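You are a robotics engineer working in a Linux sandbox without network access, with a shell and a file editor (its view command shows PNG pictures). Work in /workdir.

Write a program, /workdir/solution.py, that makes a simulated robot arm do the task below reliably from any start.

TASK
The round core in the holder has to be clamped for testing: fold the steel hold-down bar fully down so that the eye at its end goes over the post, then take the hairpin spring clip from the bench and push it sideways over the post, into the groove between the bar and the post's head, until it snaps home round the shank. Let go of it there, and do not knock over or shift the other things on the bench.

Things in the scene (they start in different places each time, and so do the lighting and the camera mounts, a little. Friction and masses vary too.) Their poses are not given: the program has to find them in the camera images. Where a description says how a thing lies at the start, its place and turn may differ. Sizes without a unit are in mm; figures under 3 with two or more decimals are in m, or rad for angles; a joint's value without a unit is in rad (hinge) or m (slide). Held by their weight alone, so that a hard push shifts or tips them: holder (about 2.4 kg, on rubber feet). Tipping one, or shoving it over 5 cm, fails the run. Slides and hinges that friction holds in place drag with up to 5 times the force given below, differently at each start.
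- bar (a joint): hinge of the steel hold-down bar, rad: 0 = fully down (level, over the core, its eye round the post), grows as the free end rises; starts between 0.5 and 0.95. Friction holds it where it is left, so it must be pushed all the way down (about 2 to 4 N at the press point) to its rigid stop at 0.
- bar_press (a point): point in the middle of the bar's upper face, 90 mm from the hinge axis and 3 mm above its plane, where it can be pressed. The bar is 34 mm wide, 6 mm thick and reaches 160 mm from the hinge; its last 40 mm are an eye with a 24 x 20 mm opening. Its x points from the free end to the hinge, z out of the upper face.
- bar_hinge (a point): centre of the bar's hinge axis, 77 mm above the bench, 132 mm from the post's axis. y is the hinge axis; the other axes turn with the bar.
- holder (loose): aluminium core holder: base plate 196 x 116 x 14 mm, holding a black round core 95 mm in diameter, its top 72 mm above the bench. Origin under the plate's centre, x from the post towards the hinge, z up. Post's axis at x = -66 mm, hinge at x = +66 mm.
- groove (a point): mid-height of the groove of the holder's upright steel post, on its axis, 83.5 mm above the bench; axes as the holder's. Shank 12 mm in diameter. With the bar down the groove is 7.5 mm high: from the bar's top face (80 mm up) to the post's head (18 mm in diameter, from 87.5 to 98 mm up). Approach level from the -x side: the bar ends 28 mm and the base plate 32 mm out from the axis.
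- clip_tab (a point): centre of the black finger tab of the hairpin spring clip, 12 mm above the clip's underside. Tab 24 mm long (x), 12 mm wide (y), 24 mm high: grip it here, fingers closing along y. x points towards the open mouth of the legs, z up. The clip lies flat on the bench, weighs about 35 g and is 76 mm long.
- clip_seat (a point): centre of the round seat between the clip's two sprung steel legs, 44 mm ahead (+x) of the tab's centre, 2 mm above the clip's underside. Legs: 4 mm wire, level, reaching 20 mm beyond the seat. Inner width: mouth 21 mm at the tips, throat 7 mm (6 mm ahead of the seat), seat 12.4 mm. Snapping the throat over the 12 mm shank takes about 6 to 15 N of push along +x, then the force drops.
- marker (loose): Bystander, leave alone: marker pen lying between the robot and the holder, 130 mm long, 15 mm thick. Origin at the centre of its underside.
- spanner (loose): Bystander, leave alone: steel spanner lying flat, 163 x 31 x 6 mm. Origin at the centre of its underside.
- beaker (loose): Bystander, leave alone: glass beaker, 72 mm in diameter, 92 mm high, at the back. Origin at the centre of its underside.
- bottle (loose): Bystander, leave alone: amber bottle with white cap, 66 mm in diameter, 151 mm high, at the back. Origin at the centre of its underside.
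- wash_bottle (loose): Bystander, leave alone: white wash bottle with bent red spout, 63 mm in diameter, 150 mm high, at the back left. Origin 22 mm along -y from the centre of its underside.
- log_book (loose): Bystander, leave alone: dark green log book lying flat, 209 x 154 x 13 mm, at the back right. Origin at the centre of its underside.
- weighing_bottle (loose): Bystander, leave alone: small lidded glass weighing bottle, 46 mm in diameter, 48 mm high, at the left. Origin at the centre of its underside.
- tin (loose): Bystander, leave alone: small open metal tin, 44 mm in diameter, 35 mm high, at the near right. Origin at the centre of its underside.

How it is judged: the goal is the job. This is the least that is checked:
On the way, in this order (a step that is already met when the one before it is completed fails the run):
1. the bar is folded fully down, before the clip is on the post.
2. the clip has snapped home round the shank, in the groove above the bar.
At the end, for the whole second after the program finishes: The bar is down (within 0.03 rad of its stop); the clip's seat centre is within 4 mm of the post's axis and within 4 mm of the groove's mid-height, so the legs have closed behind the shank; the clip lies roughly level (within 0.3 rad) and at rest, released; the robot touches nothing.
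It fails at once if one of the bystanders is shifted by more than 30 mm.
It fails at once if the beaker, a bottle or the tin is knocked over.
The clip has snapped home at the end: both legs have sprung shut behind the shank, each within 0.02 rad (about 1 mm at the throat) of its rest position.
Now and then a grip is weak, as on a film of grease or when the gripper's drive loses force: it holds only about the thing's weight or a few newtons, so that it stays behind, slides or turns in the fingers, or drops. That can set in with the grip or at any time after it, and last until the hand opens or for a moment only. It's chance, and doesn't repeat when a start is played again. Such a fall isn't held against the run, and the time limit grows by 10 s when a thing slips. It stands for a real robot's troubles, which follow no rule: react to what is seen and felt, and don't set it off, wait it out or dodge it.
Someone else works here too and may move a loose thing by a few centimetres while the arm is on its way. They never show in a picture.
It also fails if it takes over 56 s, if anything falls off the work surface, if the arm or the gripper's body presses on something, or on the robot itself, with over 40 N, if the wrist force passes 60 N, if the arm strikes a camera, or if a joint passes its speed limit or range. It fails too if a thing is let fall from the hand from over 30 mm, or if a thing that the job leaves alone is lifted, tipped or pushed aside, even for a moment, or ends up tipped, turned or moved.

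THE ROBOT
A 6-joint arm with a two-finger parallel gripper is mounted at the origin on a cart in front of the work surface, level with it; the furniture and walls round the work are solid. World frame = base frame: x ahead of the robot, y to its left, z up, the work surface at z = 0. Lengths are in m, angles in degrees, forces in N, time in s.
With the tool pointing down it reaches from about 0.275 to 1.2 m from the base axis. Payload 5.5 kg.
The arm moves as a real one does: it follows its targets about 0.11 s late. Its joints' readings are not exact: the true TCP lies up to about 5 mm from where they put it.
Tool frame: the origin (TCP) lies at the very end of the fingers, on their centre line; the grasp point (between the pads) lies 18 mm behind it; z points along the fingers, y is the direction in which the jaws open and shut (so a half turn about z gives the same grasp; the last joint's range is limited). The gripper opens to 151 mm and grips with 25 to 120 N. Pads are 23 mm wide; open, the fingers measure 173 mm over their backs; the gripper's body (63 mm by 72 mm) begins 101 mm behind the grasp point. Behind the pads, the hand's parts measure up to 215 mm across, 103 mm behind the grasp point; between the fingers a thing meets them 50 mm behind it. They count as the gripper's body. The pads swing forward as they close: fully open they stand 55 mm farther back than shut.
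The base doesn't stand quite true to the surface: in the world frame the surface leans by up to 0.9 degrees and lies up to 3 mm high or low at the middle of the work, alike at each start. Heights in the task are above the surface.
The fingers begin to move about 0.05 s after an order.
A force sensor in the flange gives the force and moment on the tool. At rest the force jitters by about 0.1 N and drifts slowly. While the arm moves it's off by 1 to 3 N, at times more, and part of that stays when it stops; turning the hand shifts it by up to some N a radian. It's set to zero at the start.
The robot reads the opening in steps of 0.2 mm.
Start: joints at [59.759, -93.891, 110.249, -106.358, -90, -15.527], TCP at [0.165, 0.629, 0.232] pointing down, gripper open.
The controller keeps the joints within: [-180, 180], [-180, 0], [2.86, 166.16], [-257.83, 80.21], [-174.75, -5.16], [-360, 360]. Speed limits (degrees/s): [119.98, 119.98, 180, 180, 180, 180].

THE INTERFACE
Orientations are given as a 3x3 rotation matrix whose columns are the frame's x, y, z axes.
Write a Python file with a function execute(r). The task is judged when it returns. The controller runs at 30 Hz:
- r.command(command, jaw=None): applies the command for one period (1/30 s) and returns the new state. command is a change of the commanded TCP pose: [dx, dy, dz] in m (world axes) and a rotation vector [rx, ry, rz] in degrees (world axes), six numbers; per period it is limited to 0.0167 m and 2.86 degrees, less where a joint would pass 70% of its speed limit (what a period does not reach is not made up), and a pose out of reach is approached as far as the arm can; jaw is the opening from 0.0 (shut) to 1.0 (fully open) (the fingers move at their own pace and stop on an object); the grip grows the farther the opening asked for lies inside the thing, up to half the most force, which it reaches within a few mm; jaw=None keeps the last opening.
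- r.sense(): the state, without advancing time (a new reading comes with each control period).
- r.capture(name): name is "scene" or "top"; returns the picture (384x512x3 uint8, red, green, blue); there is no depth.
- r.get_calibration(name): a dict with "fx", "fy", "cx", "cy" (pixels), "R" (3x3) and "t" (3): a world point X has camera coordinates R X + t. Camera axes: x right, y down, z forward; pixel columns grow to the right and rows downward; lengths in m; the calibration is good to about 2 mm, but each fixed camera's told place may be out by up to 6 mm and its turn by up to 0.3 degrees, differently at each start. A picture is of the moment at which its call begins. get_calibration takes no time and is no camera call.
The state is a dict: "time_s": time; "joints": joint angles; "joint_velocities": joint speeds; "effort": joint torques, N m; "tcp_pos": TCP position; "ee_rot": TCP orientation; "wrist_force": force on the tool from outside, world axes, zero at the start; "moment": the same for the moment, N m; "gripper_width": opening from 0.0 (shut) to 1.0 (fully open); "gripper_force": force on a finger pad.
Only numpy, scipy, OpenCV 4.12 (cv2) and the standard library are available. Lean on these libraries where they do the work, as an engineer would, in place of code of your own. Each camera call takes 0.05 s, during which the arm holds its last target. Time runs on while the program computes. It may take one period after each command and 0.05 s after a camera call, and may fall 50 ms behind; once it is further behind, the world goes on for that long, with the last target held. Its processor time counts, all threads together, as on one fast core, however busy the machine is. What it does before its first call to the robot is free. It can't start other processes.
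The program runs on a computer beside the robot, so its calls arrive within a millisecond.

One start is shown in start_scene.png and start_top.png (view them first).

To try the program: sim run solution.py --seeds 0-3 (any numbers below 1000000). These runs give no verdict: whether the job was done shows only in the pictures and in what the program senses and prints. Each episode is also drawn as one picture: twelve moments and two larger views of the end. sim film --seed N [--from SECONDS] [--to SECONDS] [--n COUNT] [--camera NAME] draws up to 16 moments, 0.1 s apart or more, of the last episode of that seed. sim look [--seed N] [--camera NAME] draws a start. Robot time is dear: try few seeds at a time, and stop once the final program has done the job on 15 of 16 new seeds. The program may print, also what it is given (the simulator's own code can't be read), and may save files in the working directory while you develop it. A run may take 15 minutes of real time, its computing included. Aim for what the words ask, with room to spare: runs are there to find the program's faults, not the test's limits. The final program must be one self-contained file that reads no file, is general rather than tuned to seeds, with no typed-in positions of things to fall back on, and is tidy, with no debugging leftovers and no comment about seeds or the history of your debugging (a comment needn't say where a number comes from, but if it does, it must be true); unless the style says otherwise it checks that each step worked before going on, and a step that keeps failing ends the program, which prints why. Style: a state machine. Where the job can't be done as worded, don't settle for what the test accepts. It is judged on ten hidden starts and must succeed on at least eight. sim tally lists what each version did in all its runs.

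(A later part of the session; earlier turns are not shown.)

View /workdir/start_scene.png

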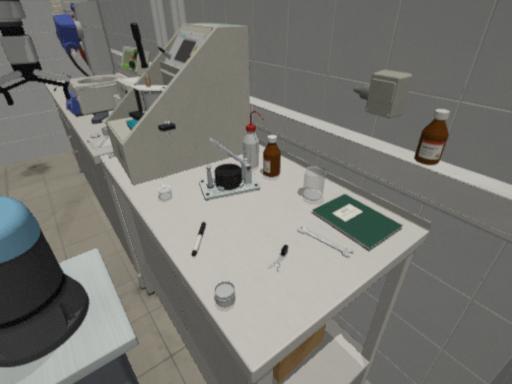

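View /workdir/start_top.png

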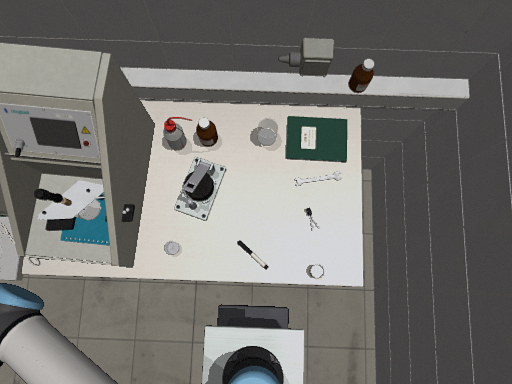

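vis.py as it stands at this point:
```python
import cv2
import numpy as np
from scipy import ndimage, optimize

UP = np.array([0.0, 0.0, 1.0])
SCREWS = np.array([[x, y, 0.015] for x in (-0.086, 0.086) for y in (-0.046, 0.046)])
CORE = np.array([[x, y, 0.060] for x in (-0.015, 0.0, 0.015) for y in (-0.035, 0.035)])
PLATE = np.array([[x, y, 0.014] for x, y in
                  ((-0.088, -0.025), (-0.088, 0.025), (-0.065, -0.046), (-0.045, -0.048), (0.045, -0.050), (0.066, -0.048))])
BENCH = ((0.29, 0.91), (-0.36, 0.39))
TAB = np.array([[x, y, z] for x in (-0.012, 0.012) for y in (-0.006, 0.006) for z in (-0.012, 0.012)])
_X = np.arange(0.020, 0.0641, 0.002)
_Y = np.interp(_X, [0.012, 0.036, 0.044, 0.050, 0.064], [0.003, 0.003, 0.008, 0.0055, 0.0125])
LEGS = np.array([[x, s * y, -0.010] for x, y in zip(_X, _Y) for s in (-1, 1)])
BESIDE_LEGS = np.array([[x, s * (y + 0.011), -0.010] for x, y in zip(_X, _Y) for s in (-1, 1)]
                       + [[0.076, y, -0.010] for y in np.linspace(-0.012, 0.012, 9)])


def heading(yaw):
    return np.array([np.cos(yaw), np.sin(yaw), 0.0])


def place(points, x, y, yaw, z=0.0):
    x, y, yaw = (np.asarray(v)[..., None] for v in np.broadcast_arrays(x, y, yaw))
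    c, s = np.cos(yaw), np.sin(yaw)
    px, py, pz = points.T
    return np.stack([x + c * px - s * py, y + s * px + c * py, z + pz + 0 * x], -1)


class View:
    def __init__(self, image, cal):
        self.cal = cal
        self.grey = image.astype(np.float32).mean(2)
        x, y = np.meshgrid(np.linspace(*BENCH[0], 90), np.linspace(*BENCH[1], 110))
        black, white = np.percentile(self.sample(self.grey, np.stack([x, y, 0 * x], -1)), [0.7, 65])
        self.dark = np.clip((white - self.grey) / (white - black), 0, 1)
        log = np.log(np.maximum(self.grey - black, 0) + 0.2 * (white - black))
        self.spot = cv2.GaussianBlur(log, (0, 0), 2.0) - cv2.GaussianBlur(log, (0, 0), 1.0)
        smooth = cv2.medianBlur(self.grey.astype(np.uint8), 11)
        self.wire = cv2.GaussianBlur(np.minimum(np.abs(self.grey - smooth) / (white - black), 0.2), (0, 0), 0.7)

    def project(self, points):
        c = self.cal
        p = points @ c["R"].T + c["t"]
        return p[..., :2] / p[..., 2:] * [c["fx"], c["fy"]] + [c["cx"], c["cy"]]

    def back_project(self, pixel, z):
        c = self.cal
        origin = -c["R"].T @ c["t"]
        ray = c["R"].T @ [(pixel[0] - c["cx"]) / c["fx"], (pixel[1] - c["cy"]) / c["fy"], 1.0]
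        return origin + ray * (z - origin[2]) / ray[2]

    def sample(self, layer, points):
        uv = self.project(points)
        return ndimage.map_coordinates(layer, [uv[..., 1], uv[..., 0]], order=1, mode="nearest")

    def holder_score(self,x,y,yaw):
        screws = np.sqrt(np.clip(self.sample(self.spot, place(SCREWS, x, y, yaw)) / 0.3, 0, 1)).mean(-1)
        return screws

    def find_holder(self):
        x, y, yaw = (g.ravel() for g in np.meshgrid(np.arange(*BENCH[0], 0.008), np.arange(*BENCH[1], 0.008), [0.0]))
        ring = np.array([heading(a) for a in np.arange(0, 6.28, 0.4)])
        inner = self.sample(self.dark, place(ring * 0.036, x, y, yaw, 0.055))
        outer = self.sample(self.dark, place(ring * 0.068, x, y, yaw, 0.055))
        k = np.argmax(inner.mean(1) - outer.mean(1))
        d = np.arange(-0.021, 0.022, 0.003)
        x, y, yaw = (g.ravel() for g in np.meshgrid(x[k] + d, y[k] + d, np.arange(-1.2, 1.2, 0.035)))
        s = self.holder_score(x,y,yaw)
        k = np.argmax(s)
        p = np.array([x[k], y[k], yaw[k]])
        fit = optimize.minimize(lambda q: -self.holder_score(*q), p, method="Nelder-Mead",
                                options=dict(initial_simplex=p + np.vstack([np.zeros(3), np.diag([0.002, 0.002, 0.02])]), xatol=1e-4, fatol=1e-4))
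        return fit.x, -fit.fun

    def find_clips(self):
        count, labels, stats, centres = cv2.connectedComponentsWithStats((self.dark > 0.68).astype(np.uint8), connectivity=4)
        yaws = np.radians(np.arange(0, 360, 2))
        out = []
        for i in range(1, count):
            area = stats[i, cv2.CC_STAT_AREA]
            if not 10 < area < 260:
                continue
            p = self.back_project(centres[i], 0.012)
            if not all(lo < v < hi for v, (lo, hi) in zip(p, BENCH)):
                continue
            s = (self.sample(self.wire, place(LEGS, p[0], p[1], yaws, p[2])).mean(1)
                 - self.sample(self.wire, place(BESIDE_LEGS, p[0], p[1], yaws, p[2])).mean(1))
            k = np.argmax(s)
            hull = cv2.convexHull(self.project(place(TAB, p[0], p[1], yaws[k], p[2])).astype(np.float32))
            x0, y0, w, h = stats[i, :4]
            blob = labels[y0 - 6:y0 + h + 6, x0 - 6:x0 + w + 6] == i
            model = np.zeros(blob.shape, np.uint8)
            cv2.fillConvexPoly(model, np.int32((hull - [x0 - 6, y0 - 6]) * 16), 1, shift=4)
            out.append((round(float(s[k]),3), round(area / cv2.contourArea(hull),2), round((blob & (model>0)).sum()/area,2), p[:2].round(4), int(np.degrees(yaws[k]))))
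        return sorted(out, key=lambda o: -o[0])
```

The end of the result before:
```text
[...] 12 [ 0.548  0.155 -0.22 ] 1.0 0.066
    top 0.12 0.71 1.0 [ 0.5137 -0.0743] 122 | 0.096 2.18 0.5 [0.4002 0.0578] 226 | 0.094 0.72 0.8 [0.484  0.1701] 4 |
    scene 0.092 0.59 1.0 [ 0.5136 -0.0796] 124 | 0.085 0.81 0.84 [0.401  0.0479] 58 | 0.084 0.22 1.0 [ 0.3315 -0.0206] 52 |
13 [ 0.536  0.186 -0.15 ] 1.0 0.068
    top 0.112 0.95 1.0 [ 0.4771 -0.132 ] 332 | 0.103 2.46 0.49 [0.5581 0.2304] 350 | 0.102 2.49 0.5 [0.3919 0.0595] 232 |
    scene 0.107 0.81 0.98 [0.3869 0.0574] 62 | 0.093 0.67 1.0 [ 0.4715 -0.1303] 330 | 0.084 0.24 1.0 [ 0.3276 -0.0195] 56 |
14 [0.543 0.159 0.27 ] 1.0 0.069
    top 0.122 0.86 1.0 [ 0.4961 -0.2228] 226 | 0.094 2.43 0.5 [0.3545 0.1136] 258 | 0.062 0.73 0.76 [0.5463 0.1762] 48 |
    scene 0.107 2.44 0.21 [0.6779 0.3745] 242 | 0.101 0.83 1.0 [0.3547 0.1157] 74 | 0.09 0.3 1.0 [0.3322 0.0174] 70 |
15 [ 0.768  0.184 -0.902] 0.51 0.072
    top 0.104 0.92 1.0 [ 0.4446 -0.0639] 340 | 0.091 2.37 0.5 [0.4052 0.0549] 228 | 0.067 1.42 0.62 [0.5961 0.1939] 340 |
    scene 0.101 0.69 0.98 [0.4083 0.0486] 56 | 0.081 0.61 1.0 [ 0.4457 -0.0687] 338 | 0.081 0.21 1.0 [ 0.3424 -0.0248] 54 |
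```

```bash
cd /workdir; python3 - <<'E'
s=open('vis.py').read()
s=s.replace("""        k = np.argmax(inner.mean(1) - outer.mean(1))
""","""        k = np.argmax(inner.mean(1) - outer.mean(1) - (x>0.72))
""")
s+='''
import pickle,time
class Arm:
    def __init__(self,r):
        self.r=r; self.s=r.sense(); self.pos=self.s["tcp_pos"].copy(); R=self.s["ee_rot"]; self.yaw=np.arctan2(R[1,0],R[0,0]); self.jaw=1.0
        self.log=[]; self.tag=''; self.pics={}
    def step(self,pos=None,yaw=None):
        pos=self.pos if pos is None else pos; yaw=self.yaw if yaw is None else yaw
        self.s=self.r.command([*(pos-self.pos),0,0,np.degrees(yaw-self.yaw)],jaw=self.jaw)
        self.pos=np.array(pos);self.yaw=yaw
        self.log.append(dict(self.s,cmd=self.pos,tag=self.tag))
    def wait(self,t):
        for _ in range(round(t*30)): self.step()
    def move(self,*pts,yaw=None,speed=0.35,blend=8):
        P=np.array([self.pos,*pts]); yaw=self.yaw if yaw is None else yaw
        d=np.r_[0,np.cumsum(np.linalg.norm(np.diff(P,axis=0),axis=1)+1e-9)]
        n=int(np.ceil(30*max(d[-1]/speed,abs(yaw-self.yaw)/1.4)))
        u=np.linspace(0,1,n+1)
        T=np.column_stack([np.interp(u*d[-1],d,c) for c in P.T]+[self.yaw+u*(yaw-self.yaw)])
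        T=np.pad(T,((blend-1,blend-1),(0,0)),mode='edge')
        T=np.column_stack([np.convolve(c,np.ones(blend)/blend,'valid') for c in T.T])
        for t in T[1:]: self.step(t[:3],t[3])
    def touch(self,d,dist,speed,thr):
        self.wait(0.2); f0=self.s["wrist_force"]
        for _ in range(int(dist/speed*30)):
            self.step(self.pos+d*speed/30)
            if (f0-self.s["wrist_force"])@d>thr:
                p=self.s["tcp_pos"].copy(); self.wait(0.3); print(self.tag,'touch',p,self.s["tcp_pos"],self.s["wrist_force"]-f0); return p
        print(self.tag,'no touch'); return self.s["tcp_pos"].copy()
    def snap(self,k):
        self.pics[k]={n:self.r.capture(n) for n in('top','scene')}; self.pics[k]['s']=self.s
def execute(r):
    a=Arm(r); cal={n:r.get_calibration(n) for n in('top','scene')}
    try: run(r,a,cal)
    finally: pickle.dump(dict(log=a.log,pics=a.pics,cal=cal),open(f'data/r{int(time.time()*1000)}.pkl','wb'))
def run(r,a,cal):
    a.snap('start'); v=View(a.pics['start']['top'],cal['top'])
    (x,y,yaw),_=v.find_holder(); c=[c for c in v.find_clips() if .55<c[1]<1.4][0]; print(x,y,yaw,c)
    ex=heading(yaw); ey=heading(yaw+np.pi/2); H=np.array([x,y,0]); hinge=H+.066*ex+.077*UP; post=H-.066*ex
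    arc=[hinge+.105*(-np.cos(t)*ex+np.sin(t)*UP)+.003*(np.sin(t)*ex+np.cos(t)*UP)+.0115*ex for t in np.linspace(1.15,.12,12)]
    a.jaw=0; a.tag='go'
    a.move([.2,.3,.26],arc[0]+.07*UP,arc[0],yaw=yaw); a.wait(.3); a.snap('overbar')
    a.tag='arc'; a.move(*arc[1:],speed=.06)
    a.tag='press'; p=a.touch(-UP,.03,.008,15); zbar=p[2]
    a.move(a.pos+.026*UP,speed=.1); a.jaw=.05/.151
    a.move(post+(zbar+.026)*UP,speed=.1); a.wait(.3); a.move(post+(zbar+.004)*UP,speed=.1); a.snap('straddle')
    a.tag='y+'; p1=a.touch(ey,.035,.012,3); a.move(a.pos-.025*ey,speed=.1)
    a.tag='y-'; p2=a.touch(-ey,.035,.012,3); print('span',(p1-p2)@ey,a.s['gripper_width']*151)
    dy=((p1+p2)/2-post)@ey; post=post+dy*ey
    a.move(post+(zbar+.004)*UP,post+(zbar+.009)*UP-.038*ex,speed=.1); a.jaw=0; a.wait(.8)
    a.tag='x'; p=a.touch(ex,.035,.012,3); dx=(p-post)@ex+.009+.0115; post=post+dx*ex; print('dx,dy,zbar',dx,dy,zbar)
    off=dx*ex+dy*ey; C=np.r_[c[3],0]+off; cy=yaw+(np.radians(c[4])-yaw+np.pi)%(2*np.pi)-np.pi
    a.move(a.pos-.015*ex,speed=.1); a.jaw=.036/.151; a.tag='toclip'
    a.move(a.pos+.08*UP,C+.16*UP,C+.06*UP,yaw=cy); a.wait(.2); a.snap('overclip')
    a.move(C+.012*UP,speed=.1); a.tag='bench'; p=a.touch(-UP,.03,.012,3); a.snap('atclip')
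    a.move(p+.006*UP,speed=.1); a.jaw=0; a.tag='grip'; a.wait(1); print('w',a.s['gripper_width']*151,a.s['gripper_force'])
    a.tag='carry'; a.move(a.pos+.04*UP); a.wait(.2); a.snap('lifted')
    pre=post-.078*ex+(zbar+.012)*UP
    a.move(a.pos+.08*UP,pre-.04*ex+.03*UP,pre-.04*ex,yaw=yaw); a.wait(.2); a.snap('stage'); a.move(pre,speed=.1); a.snap('pre')
    a.tag='legs'; p=a.touch(-UP,.02,.006,2); a.move(p+.0015*UP,speed=.05)
    a.tag='push'; a.touch(ex,.037,.010,18); a.wait(.3); a.snap('pushed')
    a.tag='pull'; a.touch(-ex,.006,.005,4); a.move(a.pos+.0015*ex,speed=.02); a.tag='rel'; a.jaw=.036/.151; a.wait(.6); a.move(a.pos+.06*UP-.01*ex); a.wait(.2); a.snap('end')
    print('post',post,'ex',ex)
'''
open('proto.py','w').write(s)
E
sim run proto.py --seeds 1-2; ls pics
```

```text
seed 1: stopped at 20.57 s: the force at the wrist passed 60 N (20.57 s, 0.06 s of it while the program computed)
  peaks (forces smoothed over 0.04 s; joint_speed as a share of its limit): {'wrist_N': 60.99, 'joint_speed': 0.63}
  printed:
    0.5660000000000003 0.056000000000000376 0.3049999999999966 (0.142, np.float64(0.78), np.float64(1.0), array([ 0.4715, -0.2733]), 124)
    press touch [0.54172845 0.04782524 0.08316083] [0.5418573  0.04774115 0.08295811] [-20.75482006  -0.45665827  30.49923237]
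    y+ touch [0.50180971 0.04015915 0.087224  ] [0.50153947 0.04098855 0.08727881] [ 2.07387759 -6.80166295 -2.46540335]
    y- touch [0.5115737  0.0090421  0.08712396] [0.51171944 0.00859191 0.08699276] [-3.69991812  9.22750108  4.99990894]
    span 0.0326129590427742 50.01224137931035
    x touch [0.49134199 0.01976419 0.09214121] [0.49169186 0.01986034 0.09195643] [-15.7199121   -3.54112204  11.45462263]
    dx,dy,zbar 0.004406320468564833 -0.012140323532429182 0.08316082783785349
seed 2: stopped at 19.34 s: the force at the wrist passed 60 N (19.34 s)
  peaks (forces smoothed over 0.04 s; joint_speed as a share of its limit): {'wrist_N': 60.82, 'joint_speed': 0.42}; upsets: ['clip was moved 19 mm at 17.8 s']
  printed:
    0.5980000000000003 0.14600000000000046 -0.29000000000000203 (0.103, np.float64(0.6), np.float64(1.0), array([ 0.4707, -0.1512]), 264)
    press touch [0.57392807 0.15341879 0.08339593] [0.57404384 0.15346176 0.0832128 ] [-19.4587257    1.33778255  29.01571701]
    y+ touch [0.53825904 0.17658034 0.08738167] [0.53845455 0.17719573 0.08732018] [-3.15937141 -8.56987638  2.35027623]
    y- touch [0.52879446 0.14487729 0.08742127] [0.52853835 0.14415568 0.08744742] [ 2.23012849  6.77332747 -1.53992418]
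    span 0.033085676989632634 50.01224137931035
    x touch [0.51226175 0.16707772 0.09232964] [0.51257636 0.16701074 0.09212097] [-15.72738356   2.8460015   13.307752  ]
    dx,dy,zbar -0.0016853781393206414 -0.00432247195218355 0.08339592753278698
seed 1 drawn, picture: /workdir/pics/film_18_1.png
seed 2 drawn, picture: /workdir/pics/film_18_2.png
2 run
film_18_1.png
film_18_2.png
look_1.png
look_2.png
```

View /workdir/pics/film_18_1.png

```bash
cd /workdir; ls data | grep ^r; python3 -c "import matplotlib; print(matplotlib.__version__)"
```

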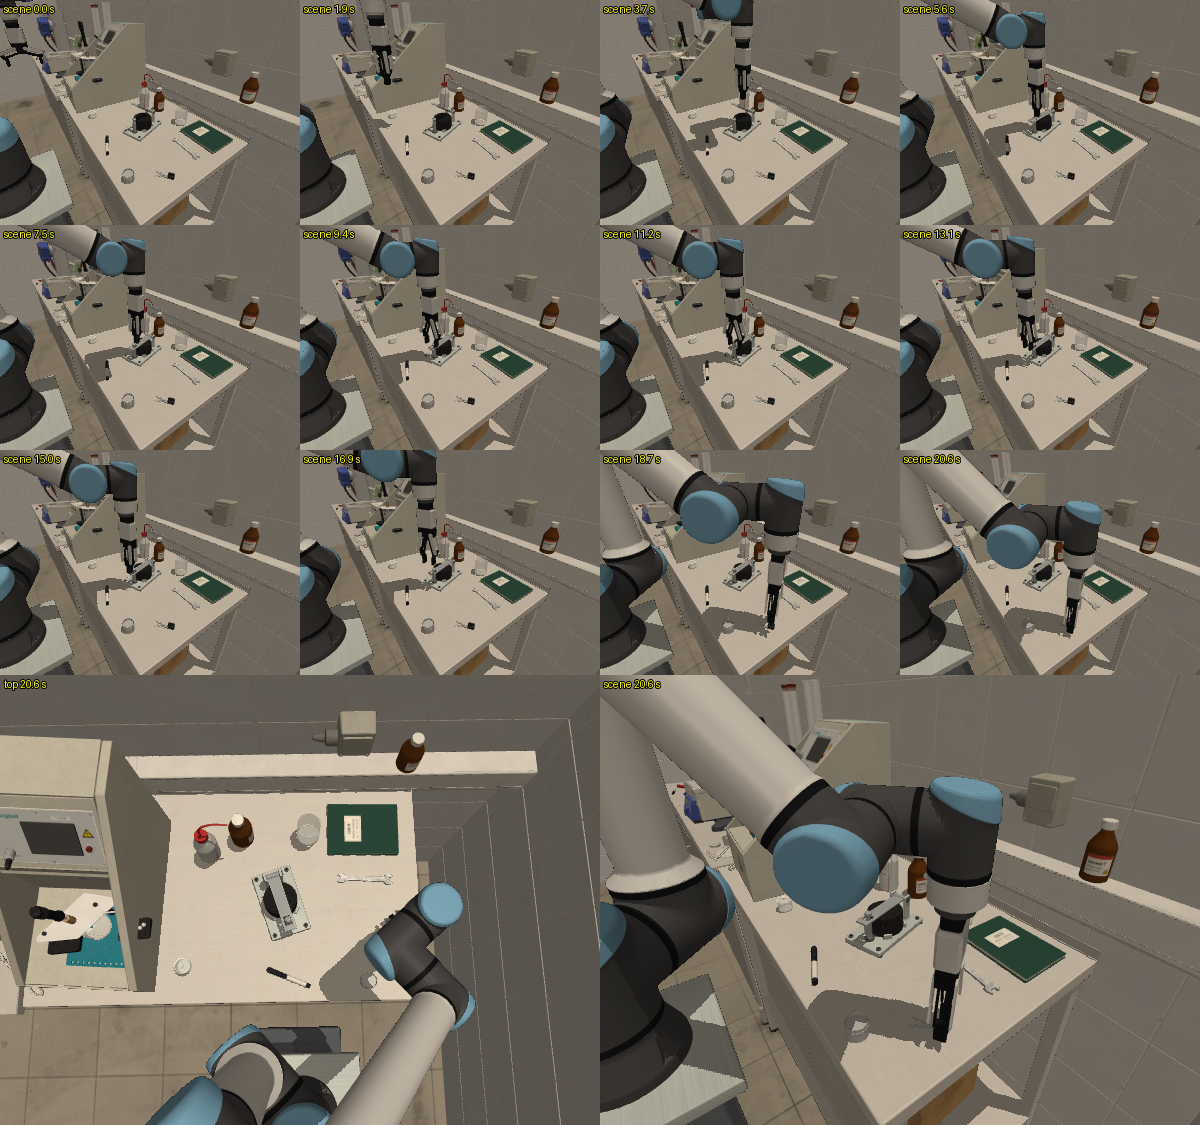

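```text
r1799215726076.pkl
r1799215726893.pkl
Traceback (most recent call last):
  File "<string>", line 1, in <module>
    import matplotlib; print(matplotlib.__version__)
    ^^^^^^^^^^^^^^^^^
ModuleNotFoundError: No module named 'matplotlib'
```

```bash
cd /workdir; cat > lg.py <<'E'
import sys,glob,pickle,numpy as np
np.set_printoptions(precision=1,suppress=True,linewidth=200,floatmode='fixed',sign=' ')
f=sorted(glob.glob('data/r*.pkl'))[int(sys.argv[1])];d=pickle.load(open(f,'rb'))
t0,t1,k=float(sys.argv[2]),float(sys.argv[3]),int(sys.argv[4])
for s in [s for s in d['log'] if t0<=s['time_s']<=t1][::k]:
    R=s['ee_rot'];F=s['wrist_force']@R*[1,-1,-1];M=s['moment']@R*[1,-1,-1]
    print('%.2f %-7s'%(s['time_s'],s['tag']),s['tcp_pos']*1e3,(s['cmd']-s['tcp_pos'])@R*[1,-1,-1]*1e3,'F',F,'M',M*10,'w %.1f g %.0f'%(s['gripper_width']*151,s['gripper_force']))
E
python3 lg.py -1 0 7 6; python3 lg.py -1 6.5 8.5 2;  python3 lg.py -1 8.5 19.5 5;python3 lg.py -1 20 21 1; python3 lg.py -2 19 21 1 | tail -12
```

```text
0.19 go      [ 165.1  628.7  232.0] [-1.3 -0.5  0.1] F [ 0.1  0.1 -0.1] M [ 0.1 -0.1  0.1] w 150.9 g 0
0.39 go      [ 166.9  612.8  233.2] [-22.6  -9.0   2.2] F [ 2.1  1.5  0.6] M [ 1.4 -3.8  0.1] w 129.7 g 0
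0.59 go      [ 173.3  554.7  238.5] [-31.5 -14.9   2.8] F [ 0.7  0.6 -0.1] M [ 0.2 -0.3  0.1] w 93.2 g 0
0.79 go      [ 180.6  486.2  244.5] [-30.4 -17.4   2.6] F [-0.4  0.8 -0.3] M [ 0.0  0.1 -0.0] w 59.3 g 0
0.99 go      [ 188.0  417.4  250.3] [-28.9 -19.7   2.6] F [-1.1  0.5  0.1] M [-0.1  0.2  0.2] w 27.2 g 0
1.19 go      [ 195.7  348.9  256.1] [-23.0 -23.7   2.0] F [-2.6  1.9 -0.6] M [ 0.6  1.8  0.2] w 0.0 g 0
1.39 go      [ 221.9  293.1  258.9] [ -0.3 -33.1  -0.9] F [-2.9  1.6 -0.0] M [ 1.2  3.6  0.0] w -0.0 g 0
1.59 go      [ 277.4  255.8  257.1] [  7.2 -34.6  -1.4] F [-2.0  3.5 -1.0] M [ 0.1  0.4  0.1] w 0.0 g 0
1.79 go      [ 337.1  221.0  254.7] [ 10.1 -33.9  -1.4] F [-3.4  3.5  0.7] M [-0.0  0.4  0.3] w 0.0 g 0
1.99 go      [ 397.0  186.2  252.4] [ 12.9 -33.0  -1.4] F [-3.7  2.1 -0.1] M [ 0.0  0.4  0.2] w 0.0 g 0
2.19 go      [ 456.9  151.4  250.0] [ 15.6 -31.8  -1.4] F [-1.9  2.3 -0.9] M [-0.1  0.4 -0.1] w 0.0 g 0
2.39 go      [ 516.8  116.7  247.7] [ 18.1 -30.4  -1.4] F [-3.7  1.6  1.1] M [-0.1  0.4  0.1] w 0.0 g 0
2.59 go      [ 574.5   83.2  242.6] [ 13.3 -18.9 -13.2] F [-3.3  0.9  2.0] M [-2.7 -1.4 -0.1] w 0.0 g 0
2.79 go      [ 600.7   67.8  205.0] [  0.7  -0.9 -22.2] F [-4.6  0.2  1.0] M [-2.1 -1.4 -0.1] w 0.0 g 0
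2.99 go      [ 601.0   67.3  175.2] [ 0.5 -0.2 -1.1] F [-6.0  1.0 -1.5] M [-0.1  0.7 -0.0] w 0.0 g 0
3.19 go      [ 601.6   67.2  174.0] [ 0.0 -0.0  0.0] F [-5.5  1.1  0.1] M [-0.1  0.5 -0.0] w 0.0 g 0
3.49 arc     [ 600.2   66.7  173.4] [-3.1  0.0 -1.5] F [-5.0  0.9 -0.1] M [-0.0 -0.2 -0.1] w 0.0 g 0
3.69 arc     [ 592.5   64.3  169.3] [-5.2  0.0 -3.0] F [-5.8  0.9 -0.4] M [-0.2  0.4 -0.1] w 0.0 g 0
3.89 arc     [ 582.9   61.3  163.1] [-4.9  0.0 -3.5] F [-5.7  1.0  0.4] M [-0.2  0.5 -0.0] w -0.0 g 0
4.09 arc     [ 574.1   58.5  155.9] [-4.4  0.0 -4.1] F [-5.3  1.2 -0.3] M [-0.1  0.5 -0.1] w 0.0 g 0
4.29 arc     [ 566.1   56.0  147.7] [-4.0  0.0 -4.5] F [-5.2  1.3  0.4] M [-0.1  0.5  0.0] w 0.0 g 0
4.49 arc     [ 559.8   53.9  139.2] [-4.2  0.2 -5.6] F [-0.3  2.5  4.1] M [  4.3 -19.1  -0.4] w -0.0 g 3
4.69 arc     [ 554.0   52.0  129.4] [-3.9  0.2 -6.0] F [ 2.3  1.3  2.3] M [  3.5 -29.4  -0.3] w -0.0 g 3
4.89 arc     [ 549.1   50.4  118.9] [-3.4  0.3 -6.4] F [ 2.0  1.6  3.4] M [  2.4 -28.6  -0.3] w 0.0 g 3
5.09 arc     [ 545.3   49.1  107.9] [-2.8  0.3 -6.7] F [ 1.1  1.7  4.6] M [  1.7 -26.4  -0.1] w 0.0 g 3
5.29 arc     [ 542.7   48.3   97.4] [-1.8  0.4 -4.1] F [ 0.3  0.8  4.4] M [ -0.3 -24.3  -0.1] w 0.0 g 3
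5.49 press   [ 542.0   48.0   93.5] [-1.1  0.4 -1.0] F [ 0.6  1.0  4.9] M [  0.2 -23.5  -0.0] w 0.0 g 3
5.69 press   [ 542.0   48.0   93.1] [-1.1  0.4 -1.6] F [-0.4  1.2  5.2] M [  0.9 -20.3  -0.2] w 0.0 g 3
5.89 press   [ 541.9   48.0   91.5] [-1.0  0.4 -1.6] F [-1.3  1.2  5.2] M [  0.3 -16.7  -0.1] w 0.0 g 3
6.09 press   [ 541.8   48.0   89.8] [-0.9  0.4 -1.6] F [-1.9  1.2  5.5] M [ -0.4 -13.4  -0.0] w 0.0 g 3
6.29 press   [ 541.7   48.0   88.2] [-0.8  0.4 -1.5] F [-2.8  1.1  5.5] M [ -0.9 -10.5  -0.0] w 0.0 g 3
6.49 press   [ 541.7   48.0   86.6] [-0.7  0.4 -1.5] F [-3.2  0.6  5.4] M [-1.3 -8.3 -0.1] w 0.0 g 3
6.69 press   [ 541.6   47.9   84.9] [-0.7  0.4 -1.5] F [-3.7  0.7  6.3] M [-1.7 -6.7 -0.2] w 0.0 g 3
6.89 press   [ 541.6   47.9   83.4] [-0.7  0.4 -1.5] F [-7.2  1.5 13.6] M [ 2.1  6.5 -0.1] w 0.0 g 7
6.53 press   [ 541.6   47.9   86.3] [-0.7  0.4 -1.5] F [-3.2  0.5  5.7] M [-1.4 -8.1 -0.1] w 0.0 g 3
6.59 press   [ 541.6   47.9   85.8] [-0.7  0.4 -1.5] F [-3.3  0.8  5.6] M [-1.5 -7.4 -0.0] w 0.0 g 3
6.66 press   [ 541.6   47.9   85.2] [-0.7  0.4 -1.5] F [-3.6  0.7  5.7] M [-1.6 -7.1 -0.1] w 0.0 g 3
6.72 press   [ 541.6   47.9   84.7] [-0.7  0.4 -1.5] F [-3.8  0.5  6.2] M [-1.7 -6.2 -0.0] w 0.0 g 3
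6.79 press   [ 541.6   47.9   84.1] [-0.7  0.4 -1.5] F [-3.9  0.7  6.0] M [-1.8 -5.7 -0.1] w 0.0 g 3
6.86 press   [ 541.6   47.9   83.6] [-0.7  0.4 -1.5] F [-4.2  1.3  6.6] M [-1.1 -4.2 -0.0] w 0.0 g 3
6.92 press   [ 541.7   47.9   83.3] [-0.7  0.5 -1.7] F [-10.3   3.3  19.4] M [  7.9  19.4   0.1] w 0.0 g 10
6.99 press   [ 541.8   47.8   83.1] [-0.8  0.6 -1.7] F [-15.6   5.4  30.0] M [ 17.0  41.0   0.1] w 0.0 g 15
7.06 press   [ 541.8   47.7   83.0] [-0.9  0.6 -1.6] F [-18.8   6.7  35.3] M [ 22.7  53.5   0.1] w 0.0 g 18
7.12 press   [ 541.9   47.7   83.0] [-0.9  0.6 -1.6] F [-19.3   6.8  36.1] M [ 23.5  55.6   0.2] w 0.0 g 18
7.19 press   [ 541.9   47.7   83.0] [-0.9  0.6 -1.6] F [-19.6   6.9  35.9] M [ 23.5  55.8   0.1] w 0.0 g 18
7.26 press   [ 541.9   47.7   83.0] [-0.9  0.6 -1.6] F [-19.4   6.8  35.7] M [ 23.6  55.6   0.1] w 0.0 g 18
7.33 press   [ 541.9   47.7   83.0] [-0.9  0.6 -0.4] F [-18.2   6.3  33.1] M [21.9 50.8 -0.0] w 0.0 g 16
7.39 press   [ 541.7   47.9   83.4] [-0.7  0.5  2.0] F [-8.1  2.2 10.6] M [ 6.0  9.9 -0.1] w 0.0 g 5
7.46 press   [ 541.0   48.0   84.6] [-0.2  0.1  5.3] F [-5.7  1.0 -0.6] M [-0.1  0.8 -0.1] w 0.0 g 0
7.53 press   [ 540.7   48.1   87.8] [ 0.1 -0.1  8.2] F [-6.2  0.9 -1.1] M [-0.1  0.6 -0.1] w 0.0 g 0
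7.59 press   [ 540.7   48.1   92.8] [ 0.2 -0.1  8.4] F [-5.8  1.0 -0.8] M [-0.1  0.5 -0.1] w -0.0 g 0
7.66 press   [ 540.8   48.1   98.3] [-0.0  0.0  6.6] F [-6.4  0.6  0.5] M [-0.2  0.5 -0.1] w 0.0 g 0
7.72 press   [ 541.0   48.0  102.8] [-0.1  0.1  4.2] F [-5.4  0.7  0.7] M [-0.1  0.4  0.0] w 0.0 g 0
7.79 press   [ 541.0   48.0  105.7] [-0.6  0.1  1.7] F [-5.9  0.8  0.9] M [-0.2  0.5 -0.1] w 0.0 g 0
7.86 press   [ 540.8   47.9  107.0] [-2.4  0.1  0.4] F [-5.2  1.1  0.1] M [-0.1 -0.2 -0.1] w 6.4 g 0
7.92 press   [ 539.4   47.5  107.4] [-4.6  0.1  0.2] F [-5.3  0.7  0.2] M [-0.1 -0.5 -0.2] w 17.0 g 0
7.99 press   [ 536.6   46.7  107.6] [-7.1  0.1  0.3] F [-4.7  1.2  0.8] M [-0.2 -0.6 -0.2] w 27.7 g 0
8.06 press   [ 532.2   45.3  107.8] [-9.1  0.1  0.4] F [-5.1  2.4  0.1] M [-0.1 -0.6 -0.0] w 38.3 g 0
8.12 press   [ 526.6   43.6  108.1] [-9.9  0.0  0.4] F [-4.5  0.9  0.0] M [-0.2  0.0 -0.0] w 48.7 g 0
8.19 press   [ 520.4   41.7  108.3] [-9.6 -0.0  0.5] F [-5.2  1.9 -0.6] M [-0.1  0.4 -0.2] w 50.0 g 0
8.26 press   [ 514.6   39.8  108.7] [-7.9  0.0  0.3] F [-6.2  0.8  0.1] M [-0.2  1.1 -0.2] w 50.0 g 0
8.32 press   [ 509.5   38.2  108.9] [-5.6 -0.0  0.2] F [-6.1  1.5 -0.1] M [-0.1  1.4 -0.1] w 50.0 g 0
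8.39 press   [ 506.0   37.1  109.0] [-3.1 -0.0  0.1] F [-6.0  1.0  0.2] M [-0.1  1.5 -0.1] w 50.0 g 0
8.46 press   [ 504.0   36.5  109.1] [-1.0 -0.0  0.0] F [-6.0  1.1 -0.1] M [-0.2  1.6 -0.1] w 50.0 g 0
8.53 press   [ 503.3   36.3  109.2] [-0.3 -0.0 -0.0] F [-5.6  1.2 -0.1] M [-0.0  0.8 -0.1] w 50.0 g 0
8.69 press   [ 503.0   36.2  109.2] [ 0.0  0.0 -0.0] F [-5.5  1.1  0.1] M [-0.0  0.4 -0.1] w 50.0 g 0
8.86 press   [ 503.2   36.1  107.7] [-0.1  0.1 -4.4] F [-5.7  0.8  1.1] M [-0.1  0.3 -0.2] w 50.0 g 0
9.03 press   [ 503.2   36.1   98.2] [-0.1  0.1 -7.2] F [-5.8  0.5 -0.2] M [-0.1  0.3 -0.2] w 50.0 g 0
9.29 y+      [ 502.9   36.2   87.3] [ 0.1 -0.1 -0.1] F [-5.5  1.7 -0.1] M [-0.1  0.4 -0.1] w 50.0 g 0
9.46 y+      [ 503.0   36.2   87.1] [ 0.0 -0.0  0.0] F [-5.6  1.2 -0.1] M [-0.2  0.4 -0.1] w 50.0 g 0
9.62 y+      [ 502.8   37.0   87.2] [-0.0  1.2 -0.0] F [-5.6  0.9  0.6] M [-0.3  0.4 -0.1] w 50.0 g 0
9.79 y+      [ 502.2   38.8   87.2] [ 0.0  1.2 -0.0] F [-5.9  0.7  0.5] M [-0.2  0.5 -0.2] w 50.0 g 0
9.96 y+      [ 501.7   40.4   87.3] [-0.0  1.2 -0.1] F [-5.9 -6.5 -2.5] M [-28.4   0.5  -0.5] w 50.0 g 4
10.12 y+      [ 501.5   41.0   87.3] [-0.0  0.6 -0.1] F [-5.6 -5.7 -2.3] M [-25.3   0.8  -0.4] w 50.0 g 3
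10.29 y+      [ 501.5   40.9   87.3] [ 0.0 -0.5 -0.1] F [-5.4 -5.4 -2.4] M [-23.7   0.6  -0.3] w 50.0 g 3
10.46 y+      [ 502.6   37.4   87.2] [ 0.0 -6.6  0.0] F [-5.3  1.8  0.3] M [ 0.9  0.4 -0.0] w 50.0 g 0
10.62 y+      [ 506.3   26.0   87.2] [-0.0 -6.3 -0.0] F [-4.9  0.2 -0.8] M [-0.9  0.5 -0.2] w 50.0 g 0
10.79 y-      [ 508.6   18.5   87.2] [-0.0 -0.9 -0.0] F [-5.5  0.9  0.2] M [-1.2  0.5  0.1] w 50.0 g 0
10.96 y-      [ 508.9   17.7   87.2] [ 0.0 -0.4  0.0] F [-5.1  1.5  0.1] M [-0.1  0.5 -0.1] w 50.0 g 0
11.12 y-      [ 509.2   16.5   87.2] [ 0.0 -1.2 -0.0] F [-5.3  1.4 -0.3] M [-0.1  0.6 -0.1] w 50.0 g 0
11.29 y-      [ 509.8   14.6   87.2] [ 0.0 -1.2  0.0] F [-5.5  1.0 -0.0] M [-0.1  0.6 -0.2] w 50.0 g 0
11.46 y-      [ 510.4   12.7   87.2] [ 0.0 -1.2  0.0] F [-5.5  1.1  0.1] M [-0.1  0.4 -0.3] w 50.0 g 0
11.62 y-      [ 511.0   10.8   87.2] [ 0.0 -1.2 -0.0] F [-5.7  1.1 -0.2] M [ 0.0  0.4 -0.0] w 50.0 g 0
11.79 y-      [ 511.6    9.0   87.1] [ 0.0 -1.4  0.0] F [-5.5  5.0  0.8] M [ 15.1   0.3   0.1] w 50.0 g 2
11.96 y-      [ 511.7    8.6   87.0] [ 0.0 -0.9  0.2] F [-6.1 11.1  5.1] M [ 40.8   2.2   0.3] w 50.0 g 5
12.12 y-      [ 511.7    8.6   87.0] [ 0.0 -0.5  0.2] F [-6.0 11.0  4.9] M [ 40.9   2.1   0.4] w 50.0 g 5
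12.29 y-      [ 511.1   10.6   87.2] [-0.3  5.4  0.0] F [-5.4  0.2  0.5] M [-1.7  0.3 -0.1] w 50.0 g 0
12.46 y-      [ 505.9   18.8   87.5] [-5.2  4.6  0.7] F [-4.8  1.5  0.4] M [ 0.5 -0.5 -0.1] w 50.0 g 0
12.62 y-      [ 493.7   20.2   89.0] [-9.6  0.3  1.3] F [-5.0  1.3  0.1] M [ 0.5 -0.0 -0.1] w 50.0 g 0
12.79 y-      [ 479.2   15.9   91.0] [-6.7 -0.0  0.9] F [-6.3  0.8  0.3] M [-0.2  1.5 -0.2] w 50.0 g 0
12.96 y-      [ 471.4   13.5   92.1] [-1.0 -0.0  0.1] F [-5.6  1.1  0.4] M [-0.2  1.5 -0.0] w 48.5 g 0
13.12 y-      [ 470.5   13.2   92.2] [-0.0  0.0 -0.0] F [-5.2  1.0  0.2] M [-0.1  0.5 -0.1] w 22.4 g 0
13.29 y-      [ 470.4   13.2   92.2] [ 0.0  0.0 -0.0] F [-5.4  1.0  0.2] M [-0.2  0.4 -0.1] w 0.2 g 0
13.46 y-      [ 470.4   13.2   92.2] [ 0.0 -0.0 -0.0] F [-5.2  0.9  0.1] M [-0.1  0.3 -0.0] w 0.0 g 0
13.62 y-      [ 470.4   13.2   92.2] [ 0.0  0.0 -0.0] F [-5.1  0.9  0.2] M [-0.2  0.5 -0.0] w -0.0 g 0
13.79 x       [ 470.4   13.2   92.2] [-0.0 -0.0 -0.0] F [-5.2  1.0 -0.1] M [-0.0  0.5 -0.2] w 0.0 g 0
13.96 x       [ 470.5   13.3   92.2] [ 0.7 -0.0  0.0] F [-5.7  1.1  0.1] M [-0.0  0.9 -0.1] w 0.0 g 0
14.12 x       [ 472.0   13.7   92.2] [ 1.2 -0.0 -0.0] F [-5.4  1.1  0.1] M [-0.1  0.6 -0.1] w 0.0 g 0
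14.29 x       [ 473.9   14.3   92.2] [ 1.2  0.0 -0.0] F [-5.6  1.4  0.3] M [-0.2  0.5 -0.0] w 0.0 g 0
14.46 x       [ 475.8   14.9   92.2] [ 1.2  0.0 -0.0] F [-5.9  1.5 -0.5] M [-0.1  0.5 -0.1] w 0.0 g 0
14.62 x       [ 477.7   15.5   92.2] [ 1.2 -0.0  0.0] F [-5.6  1.3 -0.1] M [-0.1  0.5 -0.1] w 0.0 g 0
14.79 x       [ 479.6   16.1   92.2] [ 1.2  0.0 -0.0] F [-5.6  0.7  0.1] M [-0.0  0.5 -0.1] w 0.0 g 0
14.96 x       [ 481.5   16.7   92.2] [ 1.2 -0.0  0.0] F [-6.0  1.0 -0.1] M [-0.2  0.4 -0.0] w 0.0 g 0
15.12 x       [ 483.4   17.3   92.2] [ 1.2  0.0 -0.0] F [-6.1  0.7  0.3] M [-0.3  0.5 -0.2] w -0.0 g 0
15.29 x       [ 485.3   17.9   92.2] [ 1.2 -0.0 -0.0] F [-5.9  1.2 -0.3] M [-0.1  0.4 -0.2] w 0.0 g 0
15.46 x       [ 487.2   18.5   92.2] [ 1.2  0.0 -0.0] F [-5.8  0.8  0.1] M [-0.3  0.5 -0.2] w 0.0 g 0
15.62 x       [ 489.1   19.1   92.2] [ 1.2  0.0  0.0] F [-6.1  1.0 -0.3] M [-0.2  0.6 -0.1] w 0.0 g 0
15.79 x       [ 491.0   19.7   92.2] [ 1.2  0.0 -0.0] F [-5.8  1.2 -0.3] M [-0.2  0.5 -0.1] w 0.0 g 0
15.96 x       [ 491.7   19.8   92.0] [ 1.0  0.0  0.2] F [-20.7   2.2  11.2] M [  4.0  57.0   0.5] w 0.0 g 7
16.12 x       [ 491.7   19.9   92.0] [ 0.9  0.0  0.2] F [-21.3   2.2  11.4] M [  4.0  59.2   0.6] w 0.0 g 8
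16.29 x       [ 490.9   19.6   92.1] [-3.8  0.0  0.0] F [-4.9  1.4  0.2] M [-0.1 -1.1 -0.2] w 0.0 g 0
16.46 x       [ 483.7   17.4   92.2] [-4.6  0.0 -0.0] F [-5.5  1.2 -0.4] M [-0.2  0.8 -0.1] w 0.0 g 0
16.62 toclip  [ 478.5   15.9   93.0] [-0.3 -0.1  7.7] F [-5.7  1.1 -1.4] M [-0.3  0.9 -0.1] w 6.4 g 0
16.79 toclip  [ 477.7   15.8  114.4] [-0.1 -1.6 27.7] F [-5.2  1.7 -2.6] M [ 0.2  0.6 -0.3] w 33.0 g 0
16.96 toclip  [ 478.8    5.5  155.6] [-11.3 -16.1  13.9] F [-2.1  2.6  4.0] M [ 3.1 -1.6 -0.0] w 36.1 g 0
17.12 toclip  [479.3 -35.9 169.7] [-25.1 -22.9  -1.1] F [-1.5  2.2  0.7] M [ 0.8 -0.7  0.2] w 36.1 g 0
17.29 toclip  [479.1 -91.9 167.9] [-30.2 -17.6  -1.5] F [-1.4  0.1 -0.5] M [ 0.1  0.3  0.1] w 36.1 g 0
17.46 toclip  [ 479.2 -148.9  165.6] [-33.3 -10.7  -1.5] F [-0.0 -0.3  0.8] M [ 0.1  0.2  0.0] w 36.1 g 0
17.62 toclip  [ 479.4 -205.9  163.3] [-34.8  -3.1  -1.5] F [ 1.2 -0.0  0.3] M [ 0.2  0.2 -0.0] w 36.1 g 0
17.79 toclip  [ 479.8 -258.4  156.5] [-19.7   3.0 -16.0] F [-0.6 -1.8  1.7] M [ 0.5  3.6 -0.2] w 36.1 g 0
17.96 toclip  [ 480.0 -282.3  122.0] [ -0.9   1.1 -32.0] F [ 0.8 -3.2  1.3] M [ 1.0  3.0 -0.3] w 36.1 g 0
18.12 toclip  [ 479.1 -283.3   76.0] [ -0.3  -0.1 -14.5] F [ 2.4 -4.1 -1.6] M [ 0.2 -0.0 -0.6] w 36.1 g 0
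18.29 toclip  [ 478.9 -283.1   60.4] [-0.6 -0.1 -0.4] F [ 2.2 -4.7 -0.9] M [ 0.1 -0.1 -0.5] w 36.1 g 0
18.56 toclip  [ 479.4 -283.6   59.7] [ 0.0  0.0 -2.1] F [ 2.3 -4.1  0.6] M [ 0.1 -0.0 -0.8] w 36.1 g 0
18.73 toclip  [ 479.5 -283.7   53.8] [ 0.2  0.0 -8.2] F [ 1.6 -4.2  1.1] M [ 0.1 -0.0 -0.6] w 36.1 g 0
18.89 toclip  [ 479.4 -283.6   39.4] [ 0.1  0.0 -9.8] F [ 2.4 -3.9  1.1] M [-0.0 -0.2 -0.5] w 36.1 g 0
19.06 toclip  [ 479.3 -283.5   23.6] [-0.0 -0.0 -7.6] F [ 2.2 -4.0 -0.6] M [-0.0  0.0 -0.7] w 36.1 g 0
19.23 bench   [ 479.2 -283.4   13.7] [-0.2 -0.0 -1.7] F [ 2.0 -4.6 -0.3] M [ 0.1 -0.1 -0.5] w 36.1 g 0
19.39 bench   [ 479.3 -283.5   12.0] [-0.1 -0.0  0.0] F [ 2.0 -4.8 -0.1] M [ 0.1 -0.1 -0.7] w 36.1 g 0
20.02 bench   [ 479.3 -283.6    5.6] [ 0.0 -0.0 -1.2] F [ 2.4 -4.4 -0.0] M [ 0.1 -0.0 -0.6] w 36.1 g 0
20.06 bench   [ 479.3 -283.6    5.2] [-0.0  0.0 -1.2] F [ 2.7 -4.0  0.3] M [-0.0 -0.1 -0.7] w 36.1 g 0
20.09 bench   [ 479.3 -283.6    4.8] [ 0.0 -0.0 -1.2] F [ 2.4 -4.4 -0.1] M [ 0.1 -0.0 -0.5] w 36.1 g 0
20.12 bench   [ 479.3 -283.6    4.4] [ 0.0 -0.0 -1.2] F [ 2.6 -4.4  0.3] M [ 0.1 -0.1 -0.6] w 36.1 g 0
20.16 bench   [ 479.3 -283.6    4.0] [ 0.0 -0.0 -1.2] F [ 2.7 -4.6  0.4] M [ 0.2  0.0 -0.7] w 36.1 g 0
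20.19 bench   [ 479.3 -283.6    3.6] [-0.0 -0.0 -1.2] F [ 2.6 -4.4  0.4] M [ 0.0 -0.1 -0.7] w 36.1 g 0
20.23 bench   [ 479.3 -283.6    3.2] [-0.0 -0.0 -1.2] F [ 2.6 -4.7  0.5] M [-0.0 -0.1 -0.5] w 36.1 g 0
20.26 bench   [ 479.3 -283.6    2.8] [-0.0 -0.0 -1.2] F [ 2.4 -4.5  0.1] M [ 0.1 -0.1 -0.7] w 36.1 g 0
20.29 bench   [ 479.3 -283.6    2.4] [-0.0 -0.0 -1.2] F [ 2.4 -4.6 -0.0] M [ 0.1 -0.1 -0.6] w 36.1 g 0
20.32 bench   [ 479.3 -283.6    2.0] [-0.0 -0.0 -1.2] F [ 2.3 -4.5  0.1] M [ 0.1 -0.1 -0.6] w 36.1 g 0
20.36 bench   [ 479.3 -283.6    1.6] [-0.0 -0.0 -1.2] F [ 2.7 -4.3  0.0] M [-0.0  0.1 -0.6] w 36.1 g 0
20.39 bench   [ 479.3 -283.6    1.2] [-0.0 -0.0 -1.2] F [ 2.2 -4.7  0.3] M [-0.0  0.0 -0.7] w 36.1 g 0
20.43 bench   [ 479.3 -283.6    0.8] [ 0.0 -0.0 -1.2] F [ 2.3 -5.1 -0.3] M [ 0.0  0.0 -0.7] w 36.1 g 0
20.46 bench   [ 479.4 -283.6    0.5] [ 0.1  0.0 -1.3] F [15.4 -2.3 27.2] M [  6.1 -51.6   0.2] w 36.1 g 14
20.49 bench   [ 479.5 -283.6    0.4] [ 0.1  0.1 -1.2] F [25.2 -0.2 46.2] M [ 13.5 -89.9   0.5] w 36.1 g 23
20.52 bench   [ 479.5 -283.7    0.4] [ 0.2  0.1 -1.2] F [ 30.7   0.9  55.6] M [  17.8 -111.8    0.3] w 36.1 g 28
20.56 bench   [ 479.5 -283.7    0.4] [ 0.2  0.1 -1.2] F [ 32.2   1.8  57.8] M [  19.5 -118.7    0.3] w 36.1 g 29
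19.00 toclip  [ 468.0 -155.0   48.6] [-0.1 -0.2 -9.4] F [-1.4 -3.9 -0.2] M [ 0.2 -0.5 -0.1] w 36.1 g 0
19.03 toclip  [ 468.0 -155.0   45.7] [-0.1 -0.2 -9.7] F [-1.3 -4.5 -0.0] M [ 0.2 -0.3 -0.0] w 36.1 g 0
19.07 toclip  [ 468.0 -155.0   42.6] [-0.1 -0.1 -9.8] F [-0.8 -4.8 -0.0] M [ 0.2 -0.4 -0.2] w 36.1 g 0
19.10 toclip  [ 468.0 -154.9   39.4] [-0.1 -0.1 -9.8] F [-0.9 -3.9  0.2] M [ 0.1 -0.4 -0.3] w 36.1 g 0
19.13 toclip  [ 467.9 -154.9   36.2] [-0.0 -0.1 -9.8] F [-0.7 -3.5  0.2] M [ 0.2 -0.3 -0.0] w 36.1 g 0
19.17 toclip  [ 467.9 -154.9   33.0] [-0.0 -0.1 -9.8] F [-1.3 -4.4  0.5] M [ 0.1 -0.4 -0.1] w 36.1 g 0
19.20 toclip  [ 467.9 -154.9   29.8] [-0.0 -0.1 -9.4] F [-0.6 -4.6  0.4] M [ 0.2 -0.3 -0.1] w 36.1 g 0
19.23 toclip  [ 467.9 -154.9   26.6] [-0.0 -0.0 -8.6] F [-0.5 -4.0  0.1] M [ 0.2 -0.5 -0.2] w 36.1 g 0
19.27 toclip  [ 467.9 -154.9   23.7] [-0.0 -0.1 -7.7] F [-9.4 -4.9 50.6] M [ 17.2  31.2   1.4] w 36.1 g 30
19.30 toclip  [ 470.2 -155.8   22.7] [-0.7 -2.4 -8.3] F [-15.0   0.5  67.8] M [ 30.7  54.3   2.4] w 36.1 g 34
19.33 toclip  [ 472.2 -156.9   22.0] [-1.6 -4.6 -8.7] F [-12.9   8.3  67.2] M [ 62.2  47.5   2.6] w 36.1 g 34
```

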